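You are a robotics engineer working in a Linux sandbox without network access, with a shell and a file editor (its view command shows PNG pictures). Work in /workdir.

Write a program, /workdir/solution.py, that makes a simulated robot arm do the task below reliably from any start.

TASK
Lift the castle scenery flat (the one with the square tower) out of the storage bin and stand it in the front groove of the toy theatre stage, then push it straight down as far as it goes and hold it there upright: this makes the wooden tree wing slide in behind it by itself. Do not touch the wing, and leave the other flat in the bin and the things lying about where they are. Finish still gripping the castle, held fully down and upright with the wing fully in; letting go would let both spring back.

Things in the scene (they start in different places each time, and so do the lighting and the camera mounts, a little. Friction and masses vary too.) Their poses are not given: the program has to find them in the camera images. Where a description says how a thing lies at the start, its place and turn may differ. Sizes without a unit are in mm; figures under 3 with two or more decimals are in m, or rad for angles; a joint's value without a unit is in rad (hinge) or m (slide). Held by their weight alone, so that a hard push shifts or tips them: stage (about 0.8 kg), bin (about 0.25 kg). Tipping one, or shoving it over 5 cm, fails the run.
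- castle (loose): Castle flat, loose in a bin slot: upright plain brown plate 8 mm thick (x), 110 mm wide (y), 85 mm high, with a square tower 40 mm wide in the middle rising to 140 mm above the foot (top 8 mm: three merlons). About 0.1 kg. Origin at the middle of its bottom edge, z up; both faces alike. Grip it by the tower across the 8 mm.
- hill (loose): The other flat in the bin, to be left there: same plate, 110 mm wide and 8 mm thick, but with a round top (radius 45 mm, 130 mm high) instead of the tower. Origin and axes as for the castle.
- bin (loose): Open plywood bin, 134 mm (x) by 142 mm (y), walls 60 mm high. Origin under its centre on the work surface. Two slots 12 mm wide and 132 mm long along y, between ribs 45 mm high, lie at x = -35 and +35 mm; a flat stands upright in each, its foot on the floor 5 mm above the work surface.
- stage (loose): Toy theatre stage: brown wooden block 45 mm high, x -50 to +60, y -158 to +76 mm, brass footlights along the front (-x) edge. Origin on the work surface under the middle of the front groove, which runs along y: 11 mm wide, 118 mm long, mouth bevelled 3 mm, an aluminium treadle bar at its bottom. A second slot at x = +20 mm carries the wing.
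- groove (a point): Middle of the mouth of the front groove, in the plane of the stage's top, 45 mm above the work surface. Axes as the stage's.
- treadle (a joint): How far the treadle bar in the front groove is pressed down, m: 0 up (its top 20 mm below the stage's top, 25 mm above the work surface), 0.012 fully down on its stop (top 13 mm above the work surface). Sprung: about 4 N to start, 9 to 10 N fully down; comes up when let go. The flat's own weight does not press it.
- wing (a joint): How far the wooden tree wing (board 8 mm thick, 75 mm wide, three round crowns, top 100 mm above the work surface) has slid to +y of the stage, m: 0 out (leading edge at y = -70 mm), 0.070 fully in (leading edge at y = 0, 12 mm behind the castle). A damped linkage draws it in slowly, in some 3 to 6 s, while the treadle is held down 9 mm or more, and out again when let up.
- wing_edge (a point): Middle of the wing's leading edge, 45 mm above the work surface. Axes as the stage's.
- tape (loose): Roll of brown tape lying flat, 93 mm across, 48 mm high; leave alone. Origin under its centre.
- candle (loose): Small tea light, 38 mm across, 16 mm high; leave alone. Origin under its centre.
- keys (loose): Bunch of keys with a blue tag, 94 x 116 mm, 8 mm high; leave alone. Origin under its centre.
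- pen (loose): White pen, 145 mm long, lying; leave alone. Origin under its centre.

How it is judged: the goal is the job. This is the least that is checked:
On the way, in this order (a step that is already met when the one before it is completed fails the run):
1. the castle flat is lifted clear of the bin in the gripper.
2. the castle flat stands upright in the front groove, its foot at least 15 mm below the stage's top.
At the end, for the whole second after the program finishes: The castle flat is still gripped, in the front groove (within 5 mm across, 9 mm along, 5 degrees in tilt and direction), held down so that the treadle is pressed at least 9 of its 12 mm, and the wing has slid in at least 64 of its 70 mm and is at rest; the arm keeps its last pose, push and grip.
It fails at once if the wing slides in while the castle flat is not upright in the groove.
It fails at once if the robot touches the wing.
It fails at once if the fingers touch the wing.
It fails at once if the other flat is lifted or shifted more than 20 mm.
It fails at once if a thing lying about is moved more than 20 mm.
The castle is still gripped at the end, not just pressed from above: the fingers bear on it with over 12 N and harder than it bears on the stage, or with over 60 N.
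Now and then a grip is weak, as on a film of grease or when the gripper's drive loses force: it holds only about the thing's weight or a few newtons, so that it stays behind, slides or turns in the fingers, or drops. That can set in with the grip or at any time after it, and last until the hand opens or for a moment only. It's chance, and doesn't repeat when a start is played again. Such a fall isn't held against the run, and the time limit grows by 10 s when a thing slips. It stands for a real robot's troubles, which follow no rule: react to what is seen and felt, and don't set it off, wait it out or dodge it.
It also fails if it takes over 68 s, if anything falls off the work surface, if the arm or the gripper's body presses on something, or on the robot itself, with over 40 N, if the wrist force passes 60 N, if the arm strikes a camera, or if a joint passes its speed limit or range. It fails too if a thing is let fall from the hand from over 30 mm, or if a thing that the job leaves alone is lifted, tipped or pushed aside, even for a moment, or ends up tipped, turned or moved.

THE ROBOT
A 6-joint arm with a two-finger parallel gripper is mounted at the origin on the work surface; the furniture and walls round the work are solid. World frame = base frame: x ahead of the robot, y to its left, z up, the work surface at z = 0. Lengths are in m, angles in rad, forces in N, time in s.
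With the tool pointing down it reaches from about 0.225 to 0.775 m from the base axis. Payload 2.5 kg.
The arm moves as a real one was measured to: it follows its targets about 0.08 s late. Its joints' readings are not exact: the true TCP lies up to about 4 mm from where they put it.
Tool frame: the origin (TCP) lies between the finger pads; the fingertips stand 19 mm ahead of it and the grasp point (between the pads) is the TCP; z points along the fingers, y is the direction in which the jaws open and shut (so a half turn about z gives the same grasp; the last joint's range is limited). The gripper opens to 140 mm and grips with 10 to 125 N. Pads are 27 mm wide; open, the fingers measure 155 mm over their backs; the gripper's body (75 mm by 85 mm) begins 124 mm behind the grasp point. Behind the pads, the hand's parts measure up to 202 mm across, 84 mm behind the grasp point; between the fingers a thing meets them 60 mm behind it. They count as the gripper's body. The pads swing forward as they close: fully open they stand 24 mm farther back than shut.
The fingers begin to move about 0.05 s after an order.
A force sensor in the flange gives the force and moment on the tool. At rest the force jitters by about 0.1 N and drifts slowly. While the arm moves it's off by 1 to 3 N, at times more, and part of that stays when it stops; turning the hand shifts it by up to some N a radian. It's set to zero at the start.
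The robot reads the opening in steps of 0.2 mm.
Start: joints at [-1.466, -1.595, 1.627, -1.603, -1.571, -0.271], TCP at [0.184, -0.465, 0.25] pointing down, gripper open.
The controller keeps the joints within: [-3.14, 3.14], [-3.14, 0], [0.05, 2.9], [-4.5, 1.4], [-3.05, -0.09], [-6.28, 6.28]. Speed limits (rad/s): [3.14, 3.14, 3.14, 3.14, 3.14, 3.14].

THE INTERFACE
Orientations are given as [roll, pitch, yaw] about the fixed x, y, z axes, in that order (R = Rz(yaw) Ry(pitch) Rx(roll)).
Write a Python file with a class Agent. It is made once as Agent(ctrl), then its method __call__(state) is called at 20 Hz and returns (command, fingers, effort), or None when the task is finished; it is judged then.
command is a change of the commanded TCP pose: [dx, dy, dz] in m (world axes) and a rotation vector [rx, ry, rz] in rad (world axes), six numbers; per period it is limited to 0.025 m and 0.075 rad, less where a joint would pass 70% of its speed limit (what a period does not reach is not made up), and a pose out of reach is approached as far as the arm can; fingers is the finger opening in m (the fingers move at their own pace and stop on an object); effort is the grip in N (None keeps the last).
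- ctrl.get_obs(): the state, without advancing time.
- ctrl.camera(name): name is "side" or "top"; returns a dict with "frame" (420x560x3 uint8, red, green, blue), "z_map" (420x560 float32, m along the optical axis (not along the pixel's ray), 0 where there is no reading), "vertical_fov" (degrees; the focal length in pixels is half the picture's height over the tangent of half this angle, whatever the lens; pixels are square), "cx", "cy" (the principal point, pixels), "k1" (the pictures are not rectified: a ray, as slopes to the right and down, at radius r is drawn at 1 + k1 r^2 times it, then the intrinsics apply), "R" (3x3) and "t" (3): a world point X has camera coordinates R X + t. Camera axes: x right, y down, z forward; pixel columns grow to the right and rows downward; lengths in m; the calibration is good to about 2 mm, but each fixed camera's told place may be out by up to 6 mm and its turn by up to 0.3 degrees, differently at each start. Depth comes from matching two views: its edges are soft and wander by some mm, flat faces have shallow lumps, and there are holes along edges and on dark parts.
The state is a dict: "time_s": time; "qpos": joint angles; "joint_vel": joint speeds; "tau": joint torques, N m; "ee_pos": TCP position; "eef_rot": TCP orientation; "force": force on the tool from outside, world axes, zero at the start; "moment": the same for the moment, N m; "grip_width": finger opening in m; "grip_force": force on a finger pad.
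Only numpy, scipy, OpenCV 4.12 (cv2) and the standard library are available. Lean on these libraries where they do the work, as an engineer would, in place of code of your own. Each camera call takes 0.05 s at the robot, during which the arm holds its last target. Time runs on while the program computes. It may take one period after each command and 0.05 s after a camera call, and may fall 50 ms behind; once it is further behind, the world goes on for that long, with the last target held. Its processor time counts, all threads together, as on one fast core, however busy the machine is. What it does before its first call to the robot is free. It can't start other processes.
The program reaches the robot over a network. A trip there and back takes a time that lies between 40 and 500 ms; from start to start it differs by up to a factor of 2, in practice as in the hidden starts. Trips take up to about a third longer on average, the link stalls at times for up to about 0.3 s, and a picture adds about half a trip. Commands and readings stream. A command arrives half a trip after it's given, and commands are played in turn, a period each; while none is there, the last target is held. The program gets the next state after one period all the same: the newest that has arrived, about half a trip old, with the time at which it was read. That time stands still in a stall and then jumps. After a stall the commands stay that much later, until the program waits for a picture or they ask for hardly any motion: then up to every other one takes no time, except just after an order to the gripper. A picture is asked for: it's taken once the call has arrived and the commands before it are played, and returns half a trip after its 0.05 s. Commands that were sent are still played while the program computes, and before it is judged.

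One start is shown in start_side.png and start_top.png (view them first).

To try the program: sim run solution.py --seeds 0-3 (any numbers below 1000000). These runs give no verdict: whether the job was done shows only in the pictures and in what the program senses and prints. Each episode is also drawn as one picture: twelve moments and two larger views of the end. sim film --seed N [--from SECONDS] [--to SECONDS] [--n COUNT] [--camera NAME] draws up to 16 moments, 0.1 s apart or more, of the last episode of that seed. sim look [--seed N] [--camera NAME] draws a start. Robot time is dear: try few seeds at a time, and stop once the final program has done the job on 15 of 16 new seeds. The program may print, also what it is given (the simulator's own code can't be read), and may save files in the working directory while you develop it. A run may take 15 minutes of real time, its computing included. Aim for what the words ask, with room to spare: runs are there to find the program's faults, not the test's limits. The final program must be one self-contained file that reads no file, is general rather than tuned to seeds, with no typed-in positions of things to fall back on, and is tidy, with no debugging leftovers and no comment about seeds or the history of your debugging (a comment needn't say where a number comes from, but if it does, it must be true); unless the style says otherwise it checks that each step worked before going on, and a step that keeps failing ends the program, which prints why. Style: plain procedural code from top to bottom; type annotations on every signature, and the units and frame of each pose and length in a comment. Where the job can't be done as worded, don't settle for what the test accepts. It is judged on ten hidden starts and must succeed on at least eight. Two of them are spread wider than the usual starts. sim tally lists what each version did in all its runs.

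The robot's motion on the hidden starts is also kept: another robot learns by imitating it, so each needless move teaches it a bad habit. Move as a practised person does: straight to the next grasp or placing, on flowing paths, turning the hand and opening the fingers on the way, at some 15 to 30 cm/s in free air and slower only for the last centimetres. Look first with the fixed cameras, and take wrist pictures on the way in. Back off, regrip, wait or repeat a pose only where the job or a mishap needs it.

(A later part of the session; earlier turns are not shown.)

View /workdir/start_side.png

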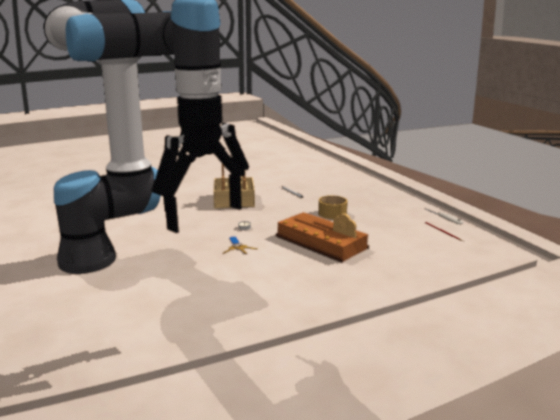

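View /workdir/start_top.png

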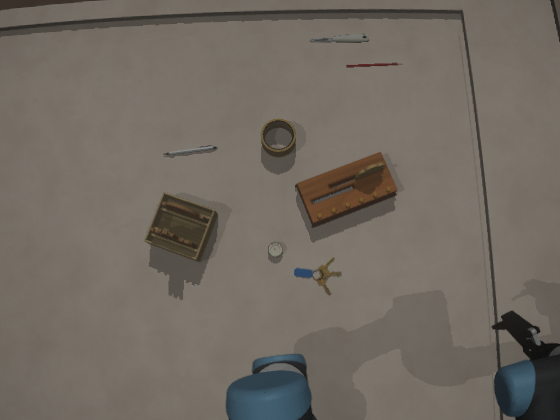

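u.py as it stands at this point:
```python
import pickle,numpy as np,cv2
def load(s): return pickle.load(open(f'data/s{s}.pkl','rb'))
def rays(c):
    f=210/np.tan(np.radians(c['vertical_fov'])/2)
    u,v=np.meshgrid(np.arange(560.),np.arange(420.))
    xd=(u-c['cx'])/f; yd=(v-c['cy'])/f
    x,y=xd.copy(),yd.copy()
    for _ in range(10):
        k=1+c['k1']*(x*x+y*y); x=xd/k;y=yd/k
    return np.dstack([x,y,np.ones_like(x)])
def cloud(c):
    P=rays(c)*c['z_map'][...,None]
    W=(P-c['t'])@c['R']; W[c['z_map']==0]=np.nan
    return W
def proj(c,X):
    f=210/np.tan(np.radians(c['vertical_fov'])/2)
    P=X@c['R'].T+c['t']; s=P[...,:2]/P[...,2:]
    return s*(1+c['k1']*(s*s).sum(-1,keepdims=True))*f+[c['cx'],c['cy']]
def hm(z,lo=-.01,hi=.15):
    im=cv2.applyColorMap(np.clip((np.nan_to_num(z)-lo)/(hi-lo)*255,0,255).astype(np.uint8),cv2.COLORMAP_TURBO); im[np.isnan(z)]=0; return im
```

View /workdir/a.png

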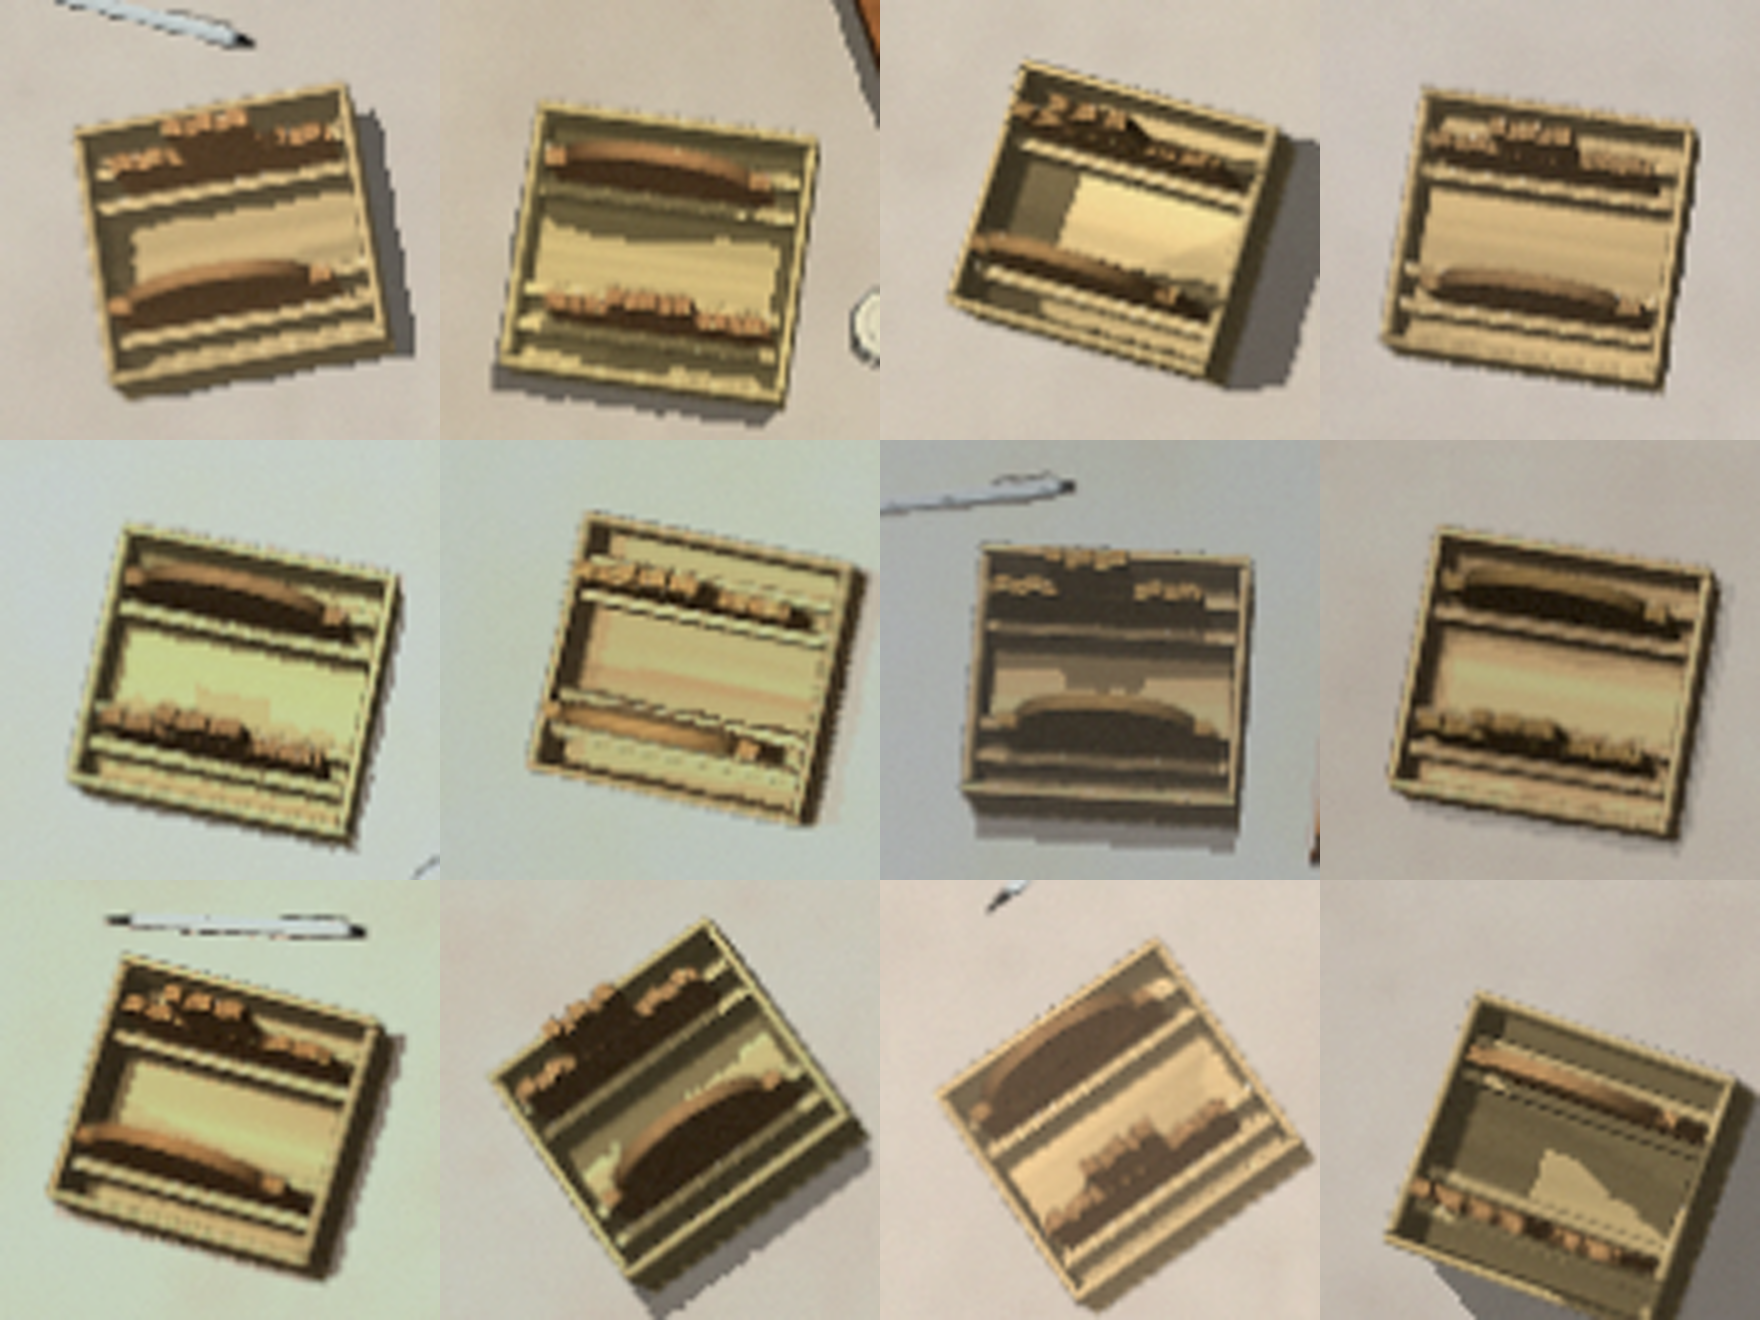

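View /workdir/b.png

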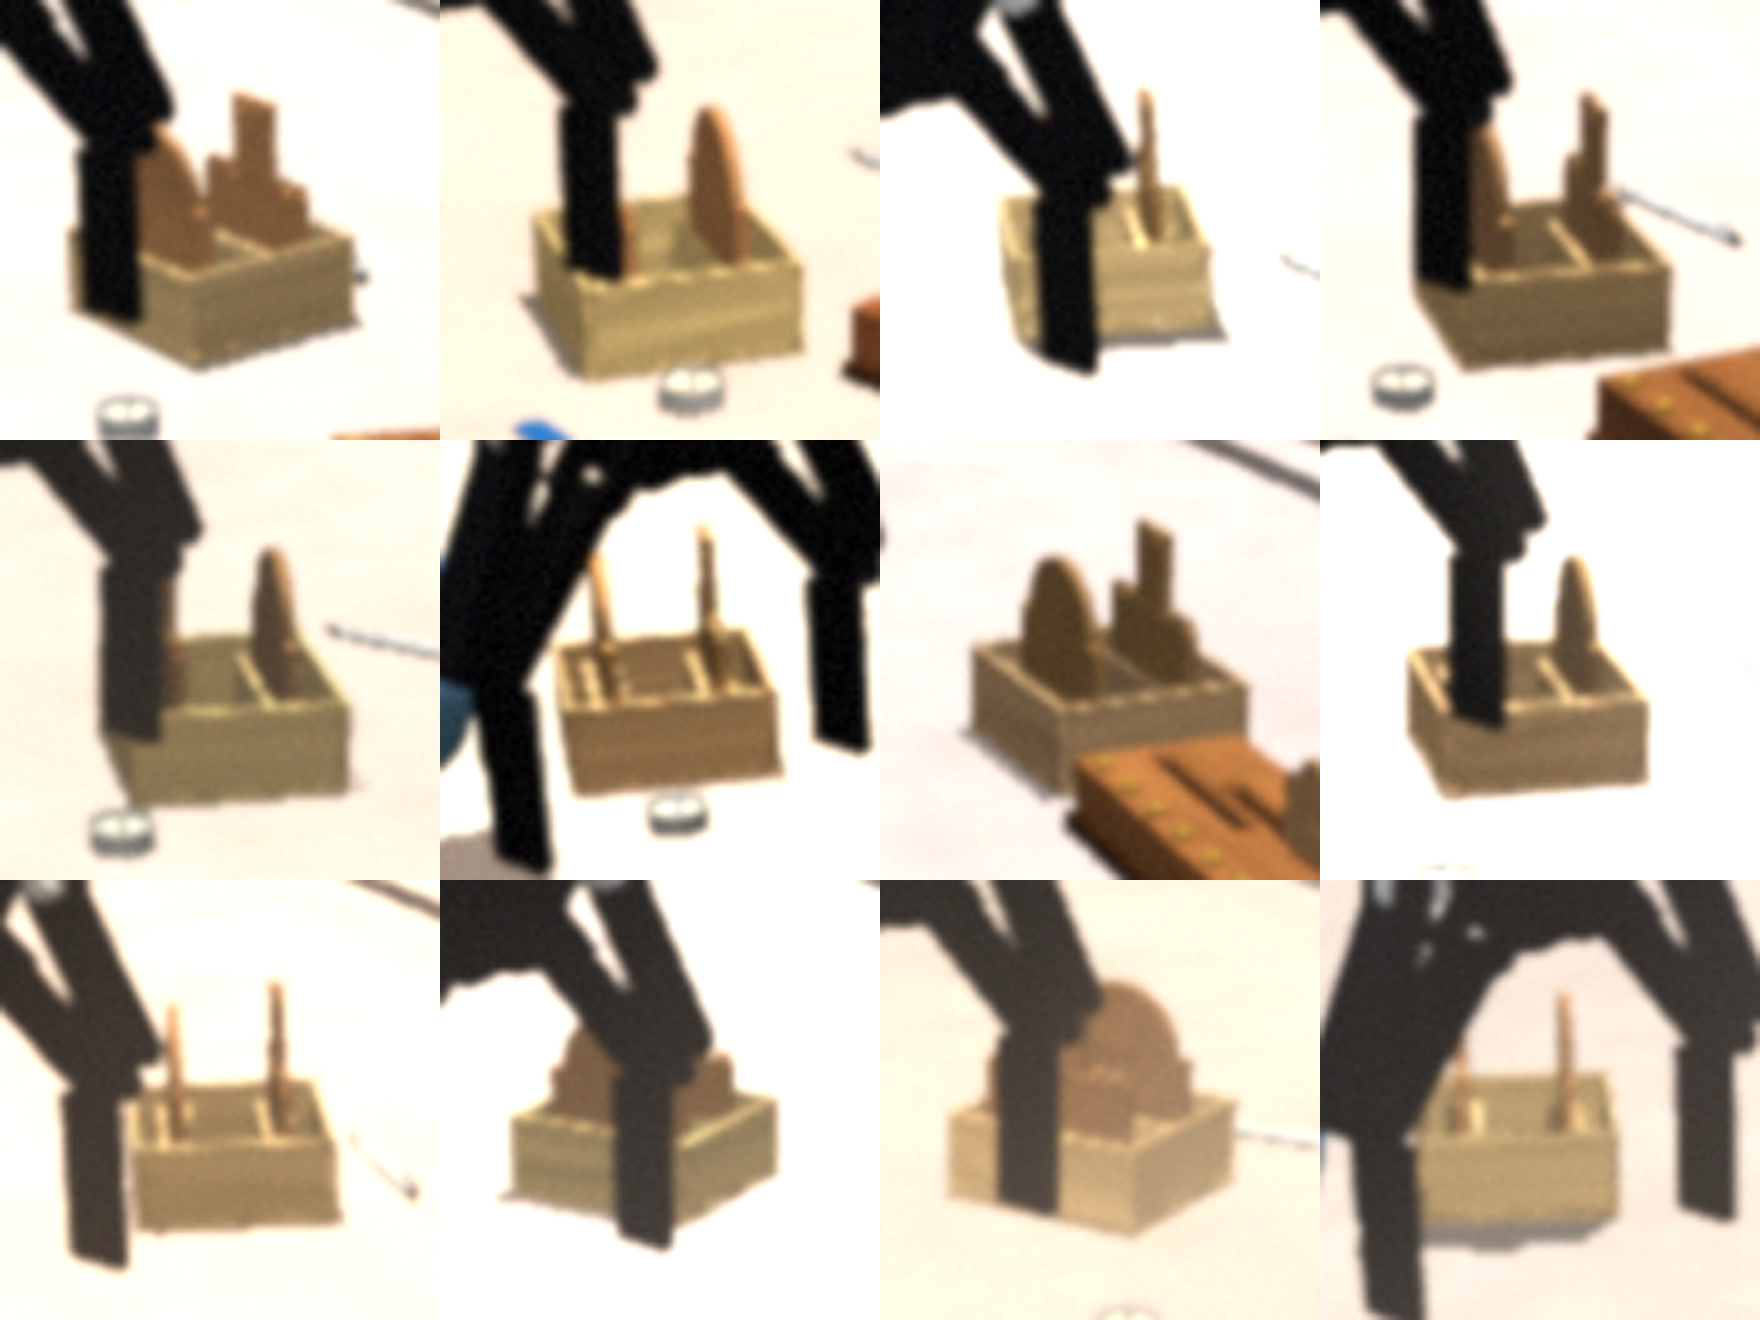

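```bash
cd /workdir; cat > vis.py <<'E'
from typing import Callable, NamedTuple
import cv2
import numpy as np
from scipy.spatial.transform import Rotation
cv2.setNumThreads(1)
Array=np.ndarray
MM=1e-3
class View(NamedTuple):
    image: Array
    points: Array
    rot: Array
    eye: Array
    focal: float
    centre: Array
    k1: float
    softness: float

def make_view(shot, softness):
    depth=shot['z_map']; rows,cols=depth.shape
    focal=rows/2/np.tan(np.radians(shot['vertical_fov'])/2)
    centre=np.array([shot['cx'],shot['cy']])
    drawn=((np.dstack(np.meshgrid(np.arange(cols),np.arange(rows)))-centre)/focal).astype(np.float32)
    r2=drawn[...,0]**2+drawn[...,1]**2
    g=np.ones_like(r2)
    for _ in range(6): g=1+np.float32(shot['k1'])*r2/(g*g)
    d=np.where(depth>0,depth,np.nan)
    local=np.dstack([drawn*(d/g)[...,None],d])
    eye=-shot['R'].T@shot['t']
    pts=(local.reshape(-1,3)@shot['R']+eye).reshape(rows,cols,3)
    return View(shot['frame'].astype(np.float32),pts,shot['R'],eye,focal,centre,shot['k1'],softness)

def level(view):
    p=view.points[::4,::4].reshape(-1,3)
    p=p[(np.abs(p[:,2])<.02)&(np.hypot(p[:,0],p[:,1])<.85)]
    A=np.c_[p[:,:2],np.ones(len(p))]; keep=np.ones(len(p),bool)
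    for _ in range(3):
        c=np.linalg.lstsq(A[keep],p[keep,2],rcond=None)[0]
        keep=np.abs(A@c-p[:,2])<.008
    turn=Rotation.from_rotvec([-c[1],c[0],0]).as_matrix()
    eye=view.eye-[0,0,c@[*view.eye[:2],1]]
    pts=((view.points.reshape(-1,3)-view.eye)@turn.T+eye).reshape(view.points.shape)
    return view._replace(points=pts,rot=view.rot@turn.T,eye=eye),c

def project(view,pts):
    local=(pts-view.eye)@view.rot.T
    s=local[...,:2]/local[...,2:]
    return s*(1+view.k1*(s*s).sum(-1,keepdims=True))*view.focal+view.centre

def pose(x=0,y=0,z=0,yaw=0,roll=0,pitch=0):
    T=np.eye(4);T[:3,:3]=Rotation.from_euler('xyz',[roll,pitch,yaw]).as_matrix();T[:3,3]=x,y,z;return T
def apply(T,p): return p@T[:3,:3].T+T[:3,3]

class Solid(NamedTuple):
    corners: Array
    faces: list
    normals: Array
    shades: Array
SH=10
def prism(outline,x0,x1,mat):
    o=np.array(outline,float);n=len(o)
    corners=np.r_[np.c_[np.full(n,x0),o],np.c_[np.full(n,x1),o]]*MM
    e=np.roll(o,-1,0)-o
    nr=np.c_[np.zeros(n),e[:,1],-e[:,0]]/np.hypot(*e.T)[:,None]
    faces=[np.array([i,(i+1)%n,(i+1)%n+n,i+n]) for i in range(n)]+[np.arange(n),np.arange(n)+n]
    sh=np.r_[np.round(np.arctan2(nr[:,2],nr[:,1])/(np.pi/4)).astype(int)%8,8,9]
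    return Solid(corners,faces,np.r_[nr,[[-1,0,0],[1,0,0]]],1+mat*SH+sh)
def box(x0,x1,y0,y1,z0,z1,mat): return prism([(y0,z0),(y1,z0),(y1,z1),(y0,z1)],x0,x1,mat)
PLY,FLOOR,RIB,FLAT,STAGE,SLOT,METAL,WING,PAD,BRASS=range(10)
def castle_outline(sh=92,m=((55,45),(37,27)),tw=9):
    half=[(55,0)]
    for a,b in m: half+=[(a,85),(a,sh),(b,sh),(b,85)]
    half+=[(20,85),(20,140),(20-tw,140),(20-tw,132),(tw/2,132),(tw/2,140)]
    return half+[(-y,z) for y,z in half[::-1]]
CASTLE=prism(castle_outline(),-4,4,FLAT)
a=np.linspace(0,np.pi,13)
HILL=prism([(55,0),(55,85),*zip(45*np.cos(a),85+45*np.sin(a)),(-55,85),(-55,0)],-4,4,FLAT)
def binparts(rt=4):
    return dict(floor=box(-67,67,-71,71,0,5,FLOOR),ends=[box(-67,67,y,y+5,0,60,PLY) for y in(-71,66)],
      slabs=[box(x,x+5,-66,66,0,60,PLY) for x in(-67,62)]+[box(x,x+rt,-66,66,5,45,RIB) for x in(-41-rt,-29,29-rt,41)])
BIN=binparts()
def stageparts(we=5):
    return [box(-50,60,-158,76,0,45,STAGE)]
def mid(T,s): return apply(T,(s.corners.min(0)+s.corners.max(0))/2)
def far_first(parts,frame,eye):
    ax=frame[:3,0]
    return sorted(parts,key=lambda p:-abs((mid(*p)-eye)@ax))
def bin_scene(T,flats,eye):
    ey=(eye-T[:3,3])@T[:3,1]
    near=[(T,w) for w in BIN['ends'] if ey/w.corners[:,1].mean()>1]
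    far=[(T,w) for w in BIN['ends'] if ey/w.corners[:,1].mean()<=1]
    return [(T,BIN['floor'])]+far+far_first([(T,s) for s in BIN['slabs']]+flats,T,eye)+near
BLOCK=box(-50,60,-158,76,0,45,STAGE)
WINGS=prism([(-70,45),(-70,80),(-80,90),(-90,90),(-98,97),(-107.5,100),(-117,97),(-125,90),(-135,90),(-145,80),(-145,45)],16,24,WING)
MARKS=[box(-7,7,-60,60,44.9,45,SLOT),box(15,25,-147,2,44.9,45,SLOT)]
def stage_scene(T,eye,extra=[],wing=0):
    return [(T,BLOCK)]+[(T,m) for m in MARKS]+far_first([(T@pose(y=wing),WINGS)]+extra,T,eye)

SS=4
def paint(view,scene,roi,shift=(0,0)):
    u0,v0,w,h=roi
    canvas=np.zeros((h*SS,w*SS),np.uint8)
    for T,s in scene:
        eye=(view.eye-T[:3,3])@T[:3,:3]
        px=np.round(((project(view,apply(T,s.corners))+shift-[u0-.5,v0-.5])*SS-.5)*16).astype(np.int32)
        to=eye-s.corners[[f[0] for f in s.faces]]
        vis=(to*s.normals).sum(1)>0
        key=-np.abs(to[:,1]);key[-2:]=1
        for i in np.argsort(key):
            if vis[i]: cv2.fillPoly(canvas,[px[s.faces[i]]],int(s.shades[i]),shift=4)
    return canvas
def window(view,scene,margin):
    px=np.vstack([project(view,apply(T,s.corners)) for T,s in scene])
    lo=np.maximum(px.min(0)-margin,0).astype(int);hi=np.minimum(px.max(0)+margin,view.image.shape[1::-1]).astype(int)
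    return (*lo,*(hi-lo))
def blur(im,s): return cv2.GaussianBlur(im,(0,0),s)
MIX=np.array([[.2,.2,.2],[1,-1,0],[.5,.5,-1]],np.float32)
def explain(view,labels,roi,sigma,valid):
    u0,v0,w,h=roi
    seen=blur(cv2.transform(view.image[v0:v0+h,u0:u0+w],MIX),sigma)
    soft=np.hypot(sigma,view.softness)
    used=np.flatnonzero(np.bincount(labels.ravel(),minlength=1)+(np.arange(labels.max()+1)==0))
    cover=np.dstack([cv2.resize(cv2.compare(labels,int(k),cv2.CMP_EQ),(w,h),interpolation=cv2.INTER_AREA) for k in used]).astype(np.float32)/255
    cover=blur(cover,soft)
    free=((cover[...,0]>.97)*valid).astype(np.float32)+1e-6
    back=blur(seen*free[...,None],2.5)/blur(free,2.5)[...,None]
    near=(cv2.dilate((cover[...,0]<.97).astype(np.uint8),np.ones((3,3)))*valid).astype(np.float32)
    A=cover[...,1:].reshape(w*h,-1); b=(seen-back*cover[...,:1]).reshape(-1,3)
    wt=near.ravel()
    for _ in range(2):
        Aw=A*wt[:,None]
        mean=(Aw.sum(1)@b)/(Aw.sum(1)@A.sum(1)+1e-6)
        col=np.linalg.solve(Aw.T@A+.3*np.eye(A.shape[1]),Aw.T@b+.3*mean).astype(np.float32)
        res=b-A@col
        e2=(res*res).sum(1)
        wt=near.ravel()/(1+e2/ (8.**2))
    lut=np.zeros((256,1,4),np.float32);lut[:,0,:3]=mean;lut[0,0]=0,0,0,1;lut[used[1:],0,:3]=col
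    def draw(lab):
        im=blur(cv2.resize(cv2.LUT(cv2.merge([lab]*4),lut),(w,h),interpolation=cv2.INTER_AREA),soft)
        return (im[...,:3]+im[...,3:]*back).reshape(-1,3)
    return res,wt,draw,float((near.ravel()*np.log1p(e2/64)).sum()),seen
def fit(views,scene,x0,spread,steps,sigmas,masks=None,dbg=None):
    """scene(x,i)->(parts,shift)"""
    x=np.array(x0,float);spread=np.array(spread,float)
    rois=[window(v,scene(x,i)[0],9) for i,v in enumerate(views)]
    for sg in sigmas:
        H=np.diag(spread**-2.);g=(x0-x)*spread**-2.;cost=0
        for i,(v,roi) in enumerate(zip(views,rois)):
            u0,v0,w,h=roi
            valid=np.ones((h,w),bool) if masks is None else masks[i][v0:v0+h,u0:u0+w]
            def lab(x):
                p,s=scene(x,i);return paint(v,p,roi,s)
            L=lab(x)
            res,wt,draw,c,seen=explain(v,L,roi,sg,valid);cost+=c
            J=np.stack([(draw(lab(x+d))-draw(lab(x-d))).ravel()/(2*d.sum()) for d in np.diag(steps)],1)
            W=np.repeat(wt,3)/(25*30)
            H+=(J.T*W)@J;g+=(J.T*W)@res.ravel()
            if dbg is not None and sg==sigmas[-1]:
                inv=np.linalg.inv(MIX);dbg[i]=np.hstack([cv2.transform(seen,inv),cv2.transform(draw(L).reshape(h,w,3),inv)])
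        dx=np.linalg.solve(H,g);x+=dx
    return x,cost,np.sqrt(np.diag(np.linalg.inv(H))),dx

CELL=.005;REACH=.9
def height_map(view):
    p=view.points.reshape(-1,3);p=p[(p[:,2]>-.03)&(p[:,2]<.17)&(np.abs(p[:,:2]).max(1)<REACH-CELL)]
    n=int(2*REACH/CELL);ij=np.round((p[:,:2]+REACH)/CELL).astype(int);k=ij[:,1]*n+ij[:,0]
    s=np.bincount(k,p[:,2],n*n).reshape(n,n).astype(np.float32);c=np.bincount(k,minlength=n*n).reshape(n,n).astype(np.float32)
    return blur(s,1)/(blur(c,1)+.02)
def locate(hm,scene,yaws):
    best=(-1,)
    pts=[apply(T,s.corners) for T,s in scene]
    r=int(max(np.hypot(*p[:,:2].T).max() for p in pts)/CELL)+5
    for yaw in yaws:
        t=np.zeros((2*r+1,2*r+1),np.float32)
        for p in sorted(pts,key=lambda p:p[:,2].max()):
            q=apply(pose(yaw=yaw),p)[:,:2]/CELL+r
            cv2.fillConvexPoly(t,cv2.convexHull(np.round(q*16).astype(np.int32)),float(min(p[:,2].max(),.11)),shift=4)
        x,y,w,h=cv2.boundingRect(cv2.dilate((t>0).astype(np.uint8),np.ones((7,7))))
        t=blur(t,1.2)[y:y+h,x:x+w]
        m=cv2.matchTemplate(hm,t,cv2.TM_CCOEFF_NORMED)
        _,s,_,at=cv2.minMaxLoc(m)
        if s>best[0]: best=(s,(at[0]+r-x)*CELL-REACH,(at[1]+r-y)*CELL-REACH,yaw)
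    return best
E
cat > t1.py <<'E'
from vis import *
from u import load
import time,pickle
I=np.eye(4);out=[];R={}
for s in range(12):
    d=load(s);t0=time.process_time()
    top,c=level(make_view(d['top'],.4));hm=height_map(top);t1=time.process_time()
    b=locate(hm,bin_scene(I,[(pose(x,0,.005),HILL) for x in(-.035,.035)],top.eye),np.radians(np.arange(-90,90,10)))
    g=locate(hm,stage_scene(I,top.eye),np.radians(np.arange(-180,180,10)));t2=time.process_time()
    D={}
    sx,_,ssd,sdx=fit([top],lambda x,i:(stage_scene(pose(x[0],x[1],0,x[2]),top.eye),(0,0)),g[1:],[.02,.02,.2],[.001,.001,.01],[2,2,1.5,1,.7,.7],dbg=D);st=D[0];t3=time.process_time()
    r=[]
    for sg in(-1,1):
        def sc(x,i):
            T=pose(x[0],x[1],0,x[2]);return bin_scene(T,[(T@pose(sg*.035,x[3],.005),CASTLE),(T@pose(-sg*.035,x[4],.005),HILL)],top.eye),(0,0)
        x,cost,sd,dx=fit([top],sc,[*b[1:],0,0],[.02,.02,.2,.008,.008],[.001,.001,.015,.001,.001],[2,2,1.5,1,1,.7,.7,.7],dbg=D);r.append((cost,sg,x,D[0],sd,dx))
    r.sort(key=lambda a:a[0])
    np.set_printoptions(precision=1,suppress=True,linewidth=200)
    print(s,'lev',c*1e3,'sc %.2f %.2f'%(b[0],g[0]),'stage',sx*1e3,(sx-g[1:])*1e3,sdx*1e3,'bin',r[0][1],'%.0f %.0f'%(r[0][0],r[1][0]),r[0][2]*1e3,(r[0][2][:3]-b[1:])*1e3,r[0][5]*1e3,'t %.2f %.2f %.2f %.2f'%(t1-t0,t2-t1,t3-t2,time.process_time()-t3))
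    R[s]=(sx,r[0][1],r[0][2])
    o=np.zeros((100,440,3))
    for im,x in((st,0),(r[0][3],250)): im=im[:100,:440-x];o[:im.shape[0],x:x+im.shape[1]]=im
    out.append(cv2.resize(np.clip(o*1.7,0,255).astype(np.uint8)[...,::-1],None,fx=2,fy=2))
cv2.imwrite('a.png',np.vstack([np.hstack(out[i:i+2]) for i in range(0,12,2)]))
pickle.dump(R,open('R.pkl','wb'))
E
OPENBLAS_NUM_THREADS=1 python3 t1.py
```

View /workdir/a.png

```text
Traceback (most recent call last):
  File "/workdir/t1.py", line 11, in <module>
    sx,_,ssd,sdx=fit([top],lambda x,i:(stage_scene(pose(x[0],x[1],0,x[2]),top.eye),(0,0)),g[1:],[.02,.02,.2],[.001,.001,.01],[2,2,1.5,1,.7,.7],dbg=D);st=D[0];t3=time.process_time()
                 ~~~^^^^^^^^^^^^^^^^^^^^^^^^^^^^^^^^^^^^^^^^^^^^^^^^^^^^^^^^^^^^^^^^^^^^^^^^^^^^^^^^^^^^^^^^^^^^^^^^^^^^^^^^^^^^^^^^^^^^^^^^^^^^^^^^^
  File "/workdir/vis.py", line 149, in fit
    valid=np.ones((h,w),bool) if masks is None else masks[i][v0:v0+h,u0:u0+w]
          ~~~~~~~^^^^^^^^^^^^
ValueError: negative dimensions are not allowed
```

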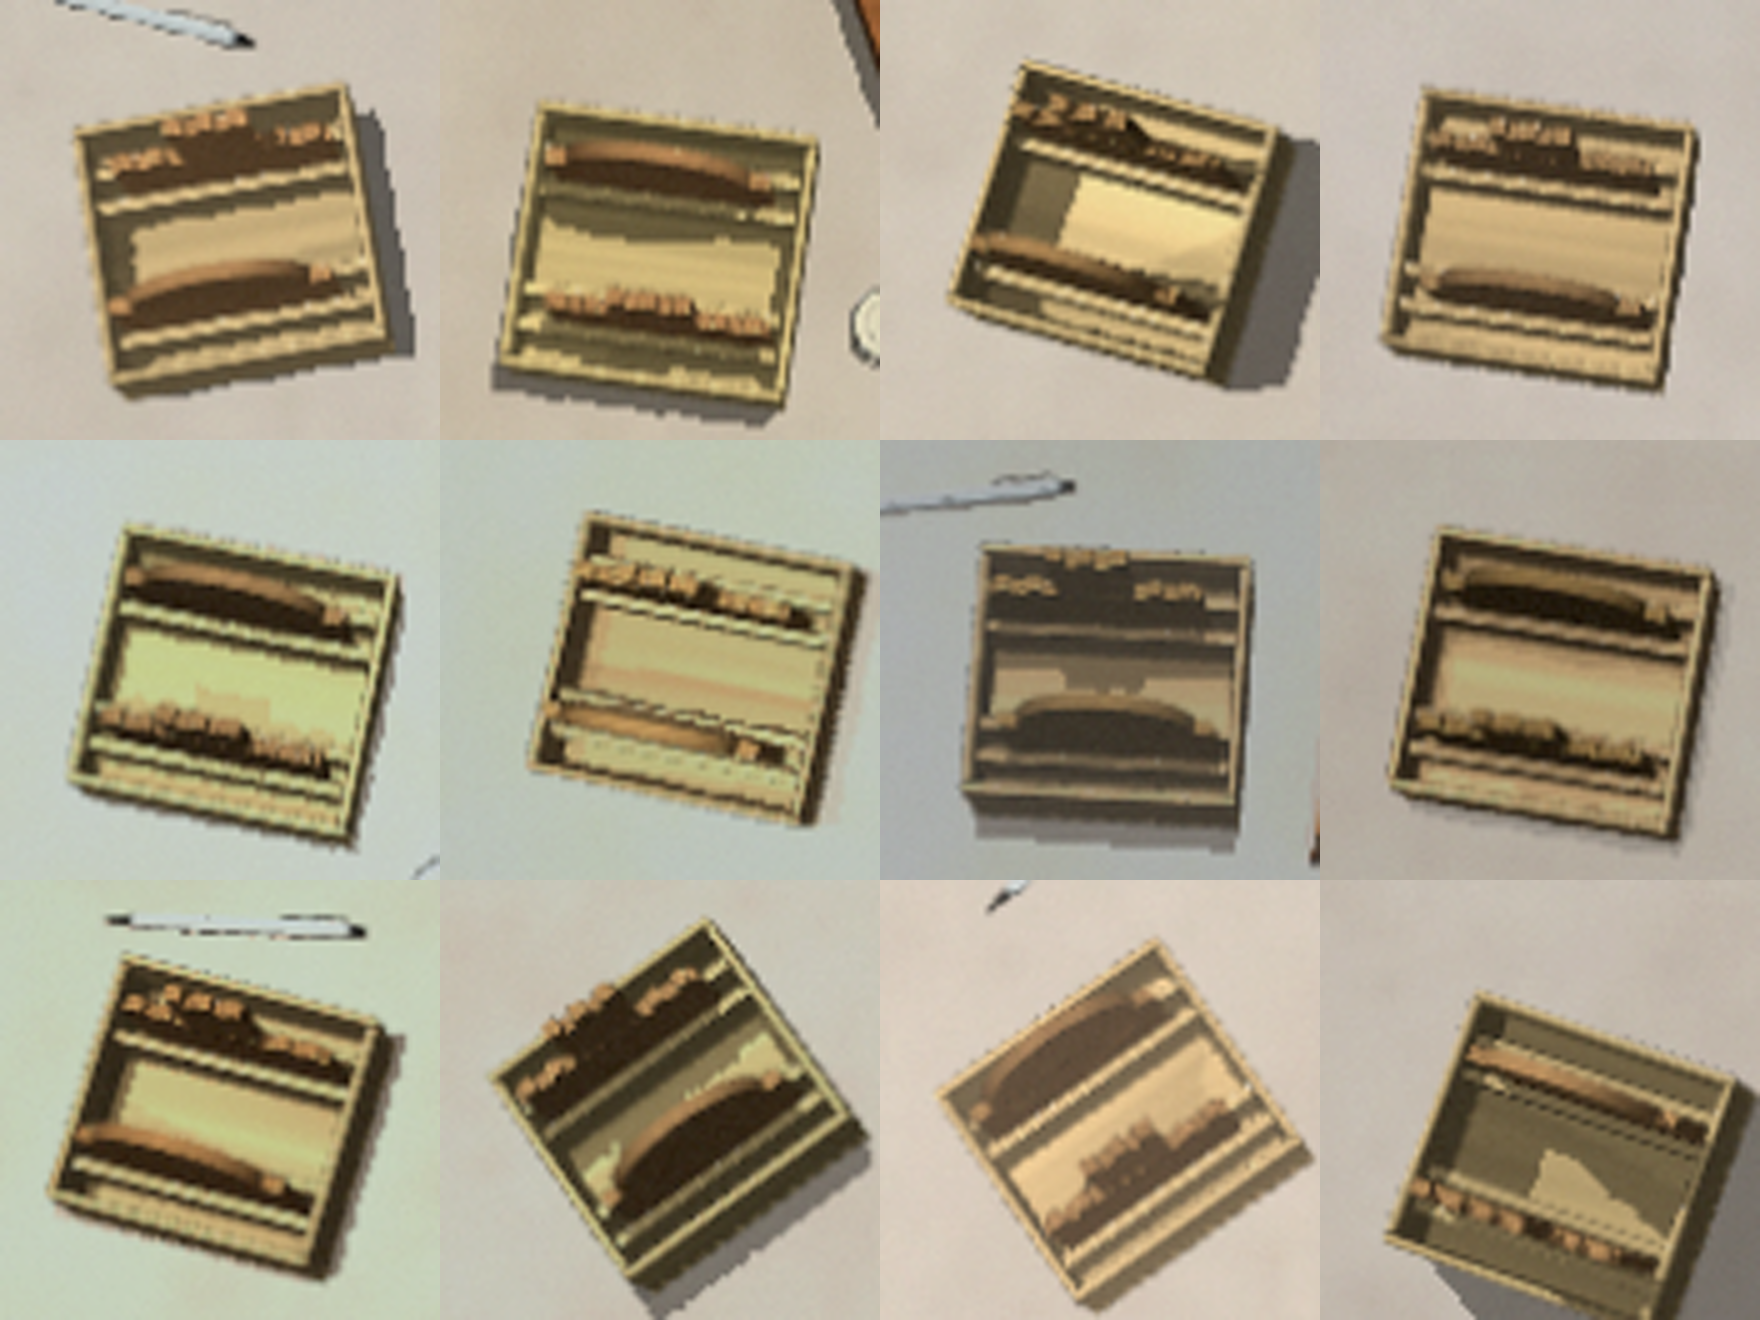

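```bash
cd /workdir; python3 - <<'E'
s=open('vis.py').read()
s=s.replace("""m=cv2.matchTemplate(hm,t,cv2.TM_CCOEFF_NORMED)
        _,s,_,at=cv2.minMaxLoc(m)""","""m=cv2.matchTemplate(hm,t,cv2.TM_SQDIFF)
        s,_,at,_=cv2.minMaxLoc(m);s=1-s/(t*t).sum()""")
open('vis.py','w').write(s)
E
export OPENBLAS_NUM_THREADS=1; python3 t1.py
```

```text
0 lev [-0.6  0.9  3.8] sc 0.80 0.96 stage [ 527.  -218.9 -342.5] [-3.   1.1  6.6] [ 0.   0.  -0.1] bin 1 926 1362 [582.5 186.  178.2  -5.7   4.4] [-7.5 -4.   3.7] [-0.  -0.  -0.6  0.   0.6] t 0.04 0.09 0.08 0.27
1 lev [-0.2  3.4 -3.4] sc 0.91 0.96 stage [631.4 -99.7 313.9] [ -3.6   5.3 -35.2] [-0.  0.  0.] bin -1 2194 2501 [ 496.7   80.3 -150.1   -6.     3.5] [-3.3  0.3 24.4] [ 0.  -0.1  0.6  0.   0.4] t 0.03 0.09 0.08 0.27
2 lev [1.9 2.6 4.8] sc 0.92 0.96 stage [ 620.9 -164.4 -287.8] [-4.1  5.6 61.3] [0. 0. 1.] bin 1 1874 2190 [ 564.2  296.9 -290.5    1.1    0.6] [-5.8 -8.1 58.6] [-0.1 -0.  -0.6  0.1  0.1] t 0.03 0.09 0.07 0.30
3 lev [-1.4 -3.7  0.6] sc 0.89 0.95 stage [ 547.7 -152.3   55.2] [-2.3  2.7 55.2] [0.1 0.  0.8] bin 1 643 936 [ 544.2  116.1 -156.9    0.5   -5.4] [-5.8 -3.9 17.6] [-0.  -0.1 -0.3  0.1  0. ] t 0.03 0.09 0.05 0.26
4 lev [-2.8  0.6 -4.6] sc 0.89 0.96 stage [ 703.   -76.7 -299.8] [-7.   3.3 49.2] [ 0.   0.  -0.8] bin -1 1096 1431 [ 533.1  109.7 -225.8    0.2    3.8] [ -1.9  -5.3 -51.3] [-0.   0.  -0.1  0.   0.1] t 0.03 0.09 0.07 0.27
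5 lev [-0.8  0.2 -3.4] sc 0.89 0.97 stage [ 647.3 -182.  -154.1] [-2.7  8.  20.5] [ 0.   0.  -0.3] bin 1 1114 1356 [ 391.5  263.3 -208.6    4.9    5.6] [  1.5  -6.7 -34. ] [ 0.  -0.  -0.   0.1  0. ] t 0.02 0.09 0.06 0.28
6 lev [ 2.5 -2.6 -7.9] sc 0.86 0.96 stage [631.6 -89.1 -88.3] [  1.6   0.9 -88.3] [ 0.1  0.3 -0.7] bin 1 688 1064 [668.5 101.7 -28.7   5.   -3.7] [ -6.5  -3.3 -28.7] [-0.   0.   0.3 -0.2 -0.5] t 0.02 0.09 0.05 0.25
7 lev [4.6 1.4 0. ] sc 0.88 0.97 stage [ 621.  -218.4 -191. ] [ -4.    1.6 -16.5] [ 0.  -0.  -0.2] bin -1 807 1117 [ 523.4  177.5 -169.7   -1.2   -0.8] [-6.6 -7.5  4.9] [-0.1 -0.1  0.8  0.1  0.1] t 0.03 0.09 0.07 0.29
8 lev [-2.6  0.4  3. ] sc 0.88 0.96 stage [ 442.9 -153.5  196.2] [-2.1  1.5 21.7] [-0.   0.   0.7] bin 1 951 1429 [ 621.7  264.  -359.7   -3.8   -0.3] [ -3.3  -6.  -10.7] [ 0.   0.  -0.  -0.1 -0.1] t 0.02 0.09 0.07 0.28
9 lev [ 1.2 -0.4 -3.3] sc 0.74 0.96 stage [ 598.  -143.5  189.9] [-2.   1.5 15.4] [-0.   0.   0.7] bin 1 704 1428 [551.3 333.8 656.1   3.5  -1.4] [ -3.7 -11.2 -42.1] [ 0.  -0.   0.9  0.1  0.3] t 0.03 0.09 0.06 0.32
10 lev [-0.7  4.6  2. ] sc 0.80 0.96 stage [ 659.   -85.1 -247.7] [  4.    4.9 -73.2] [ 0.2  0.  -0.6] bin -1 470 845 [567.3 229.7 604.5   5.4   2.2] [ -2.7  -5.3 -93.6] [ 0.  -0.   0.4  0.  -0. ] t 0.03 0.09 0.06 0.33
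11 lev [-2.4 -0.2  3.4] sc 0.89 0.96 stage [ 499.8  -72.9 -332. ] [-5.2  2.1 17. ] [ 0.  -0.   0.2] bin -1 1326 1581 [ 418.1  327.7 -304.4    0.2   -3.2] [-1.9 -7.3 44.6] [-0.  -0.   0.2  0.2 -0. ] t 0.03 0.09 0.07 0.32
```

View /workdir/a.png

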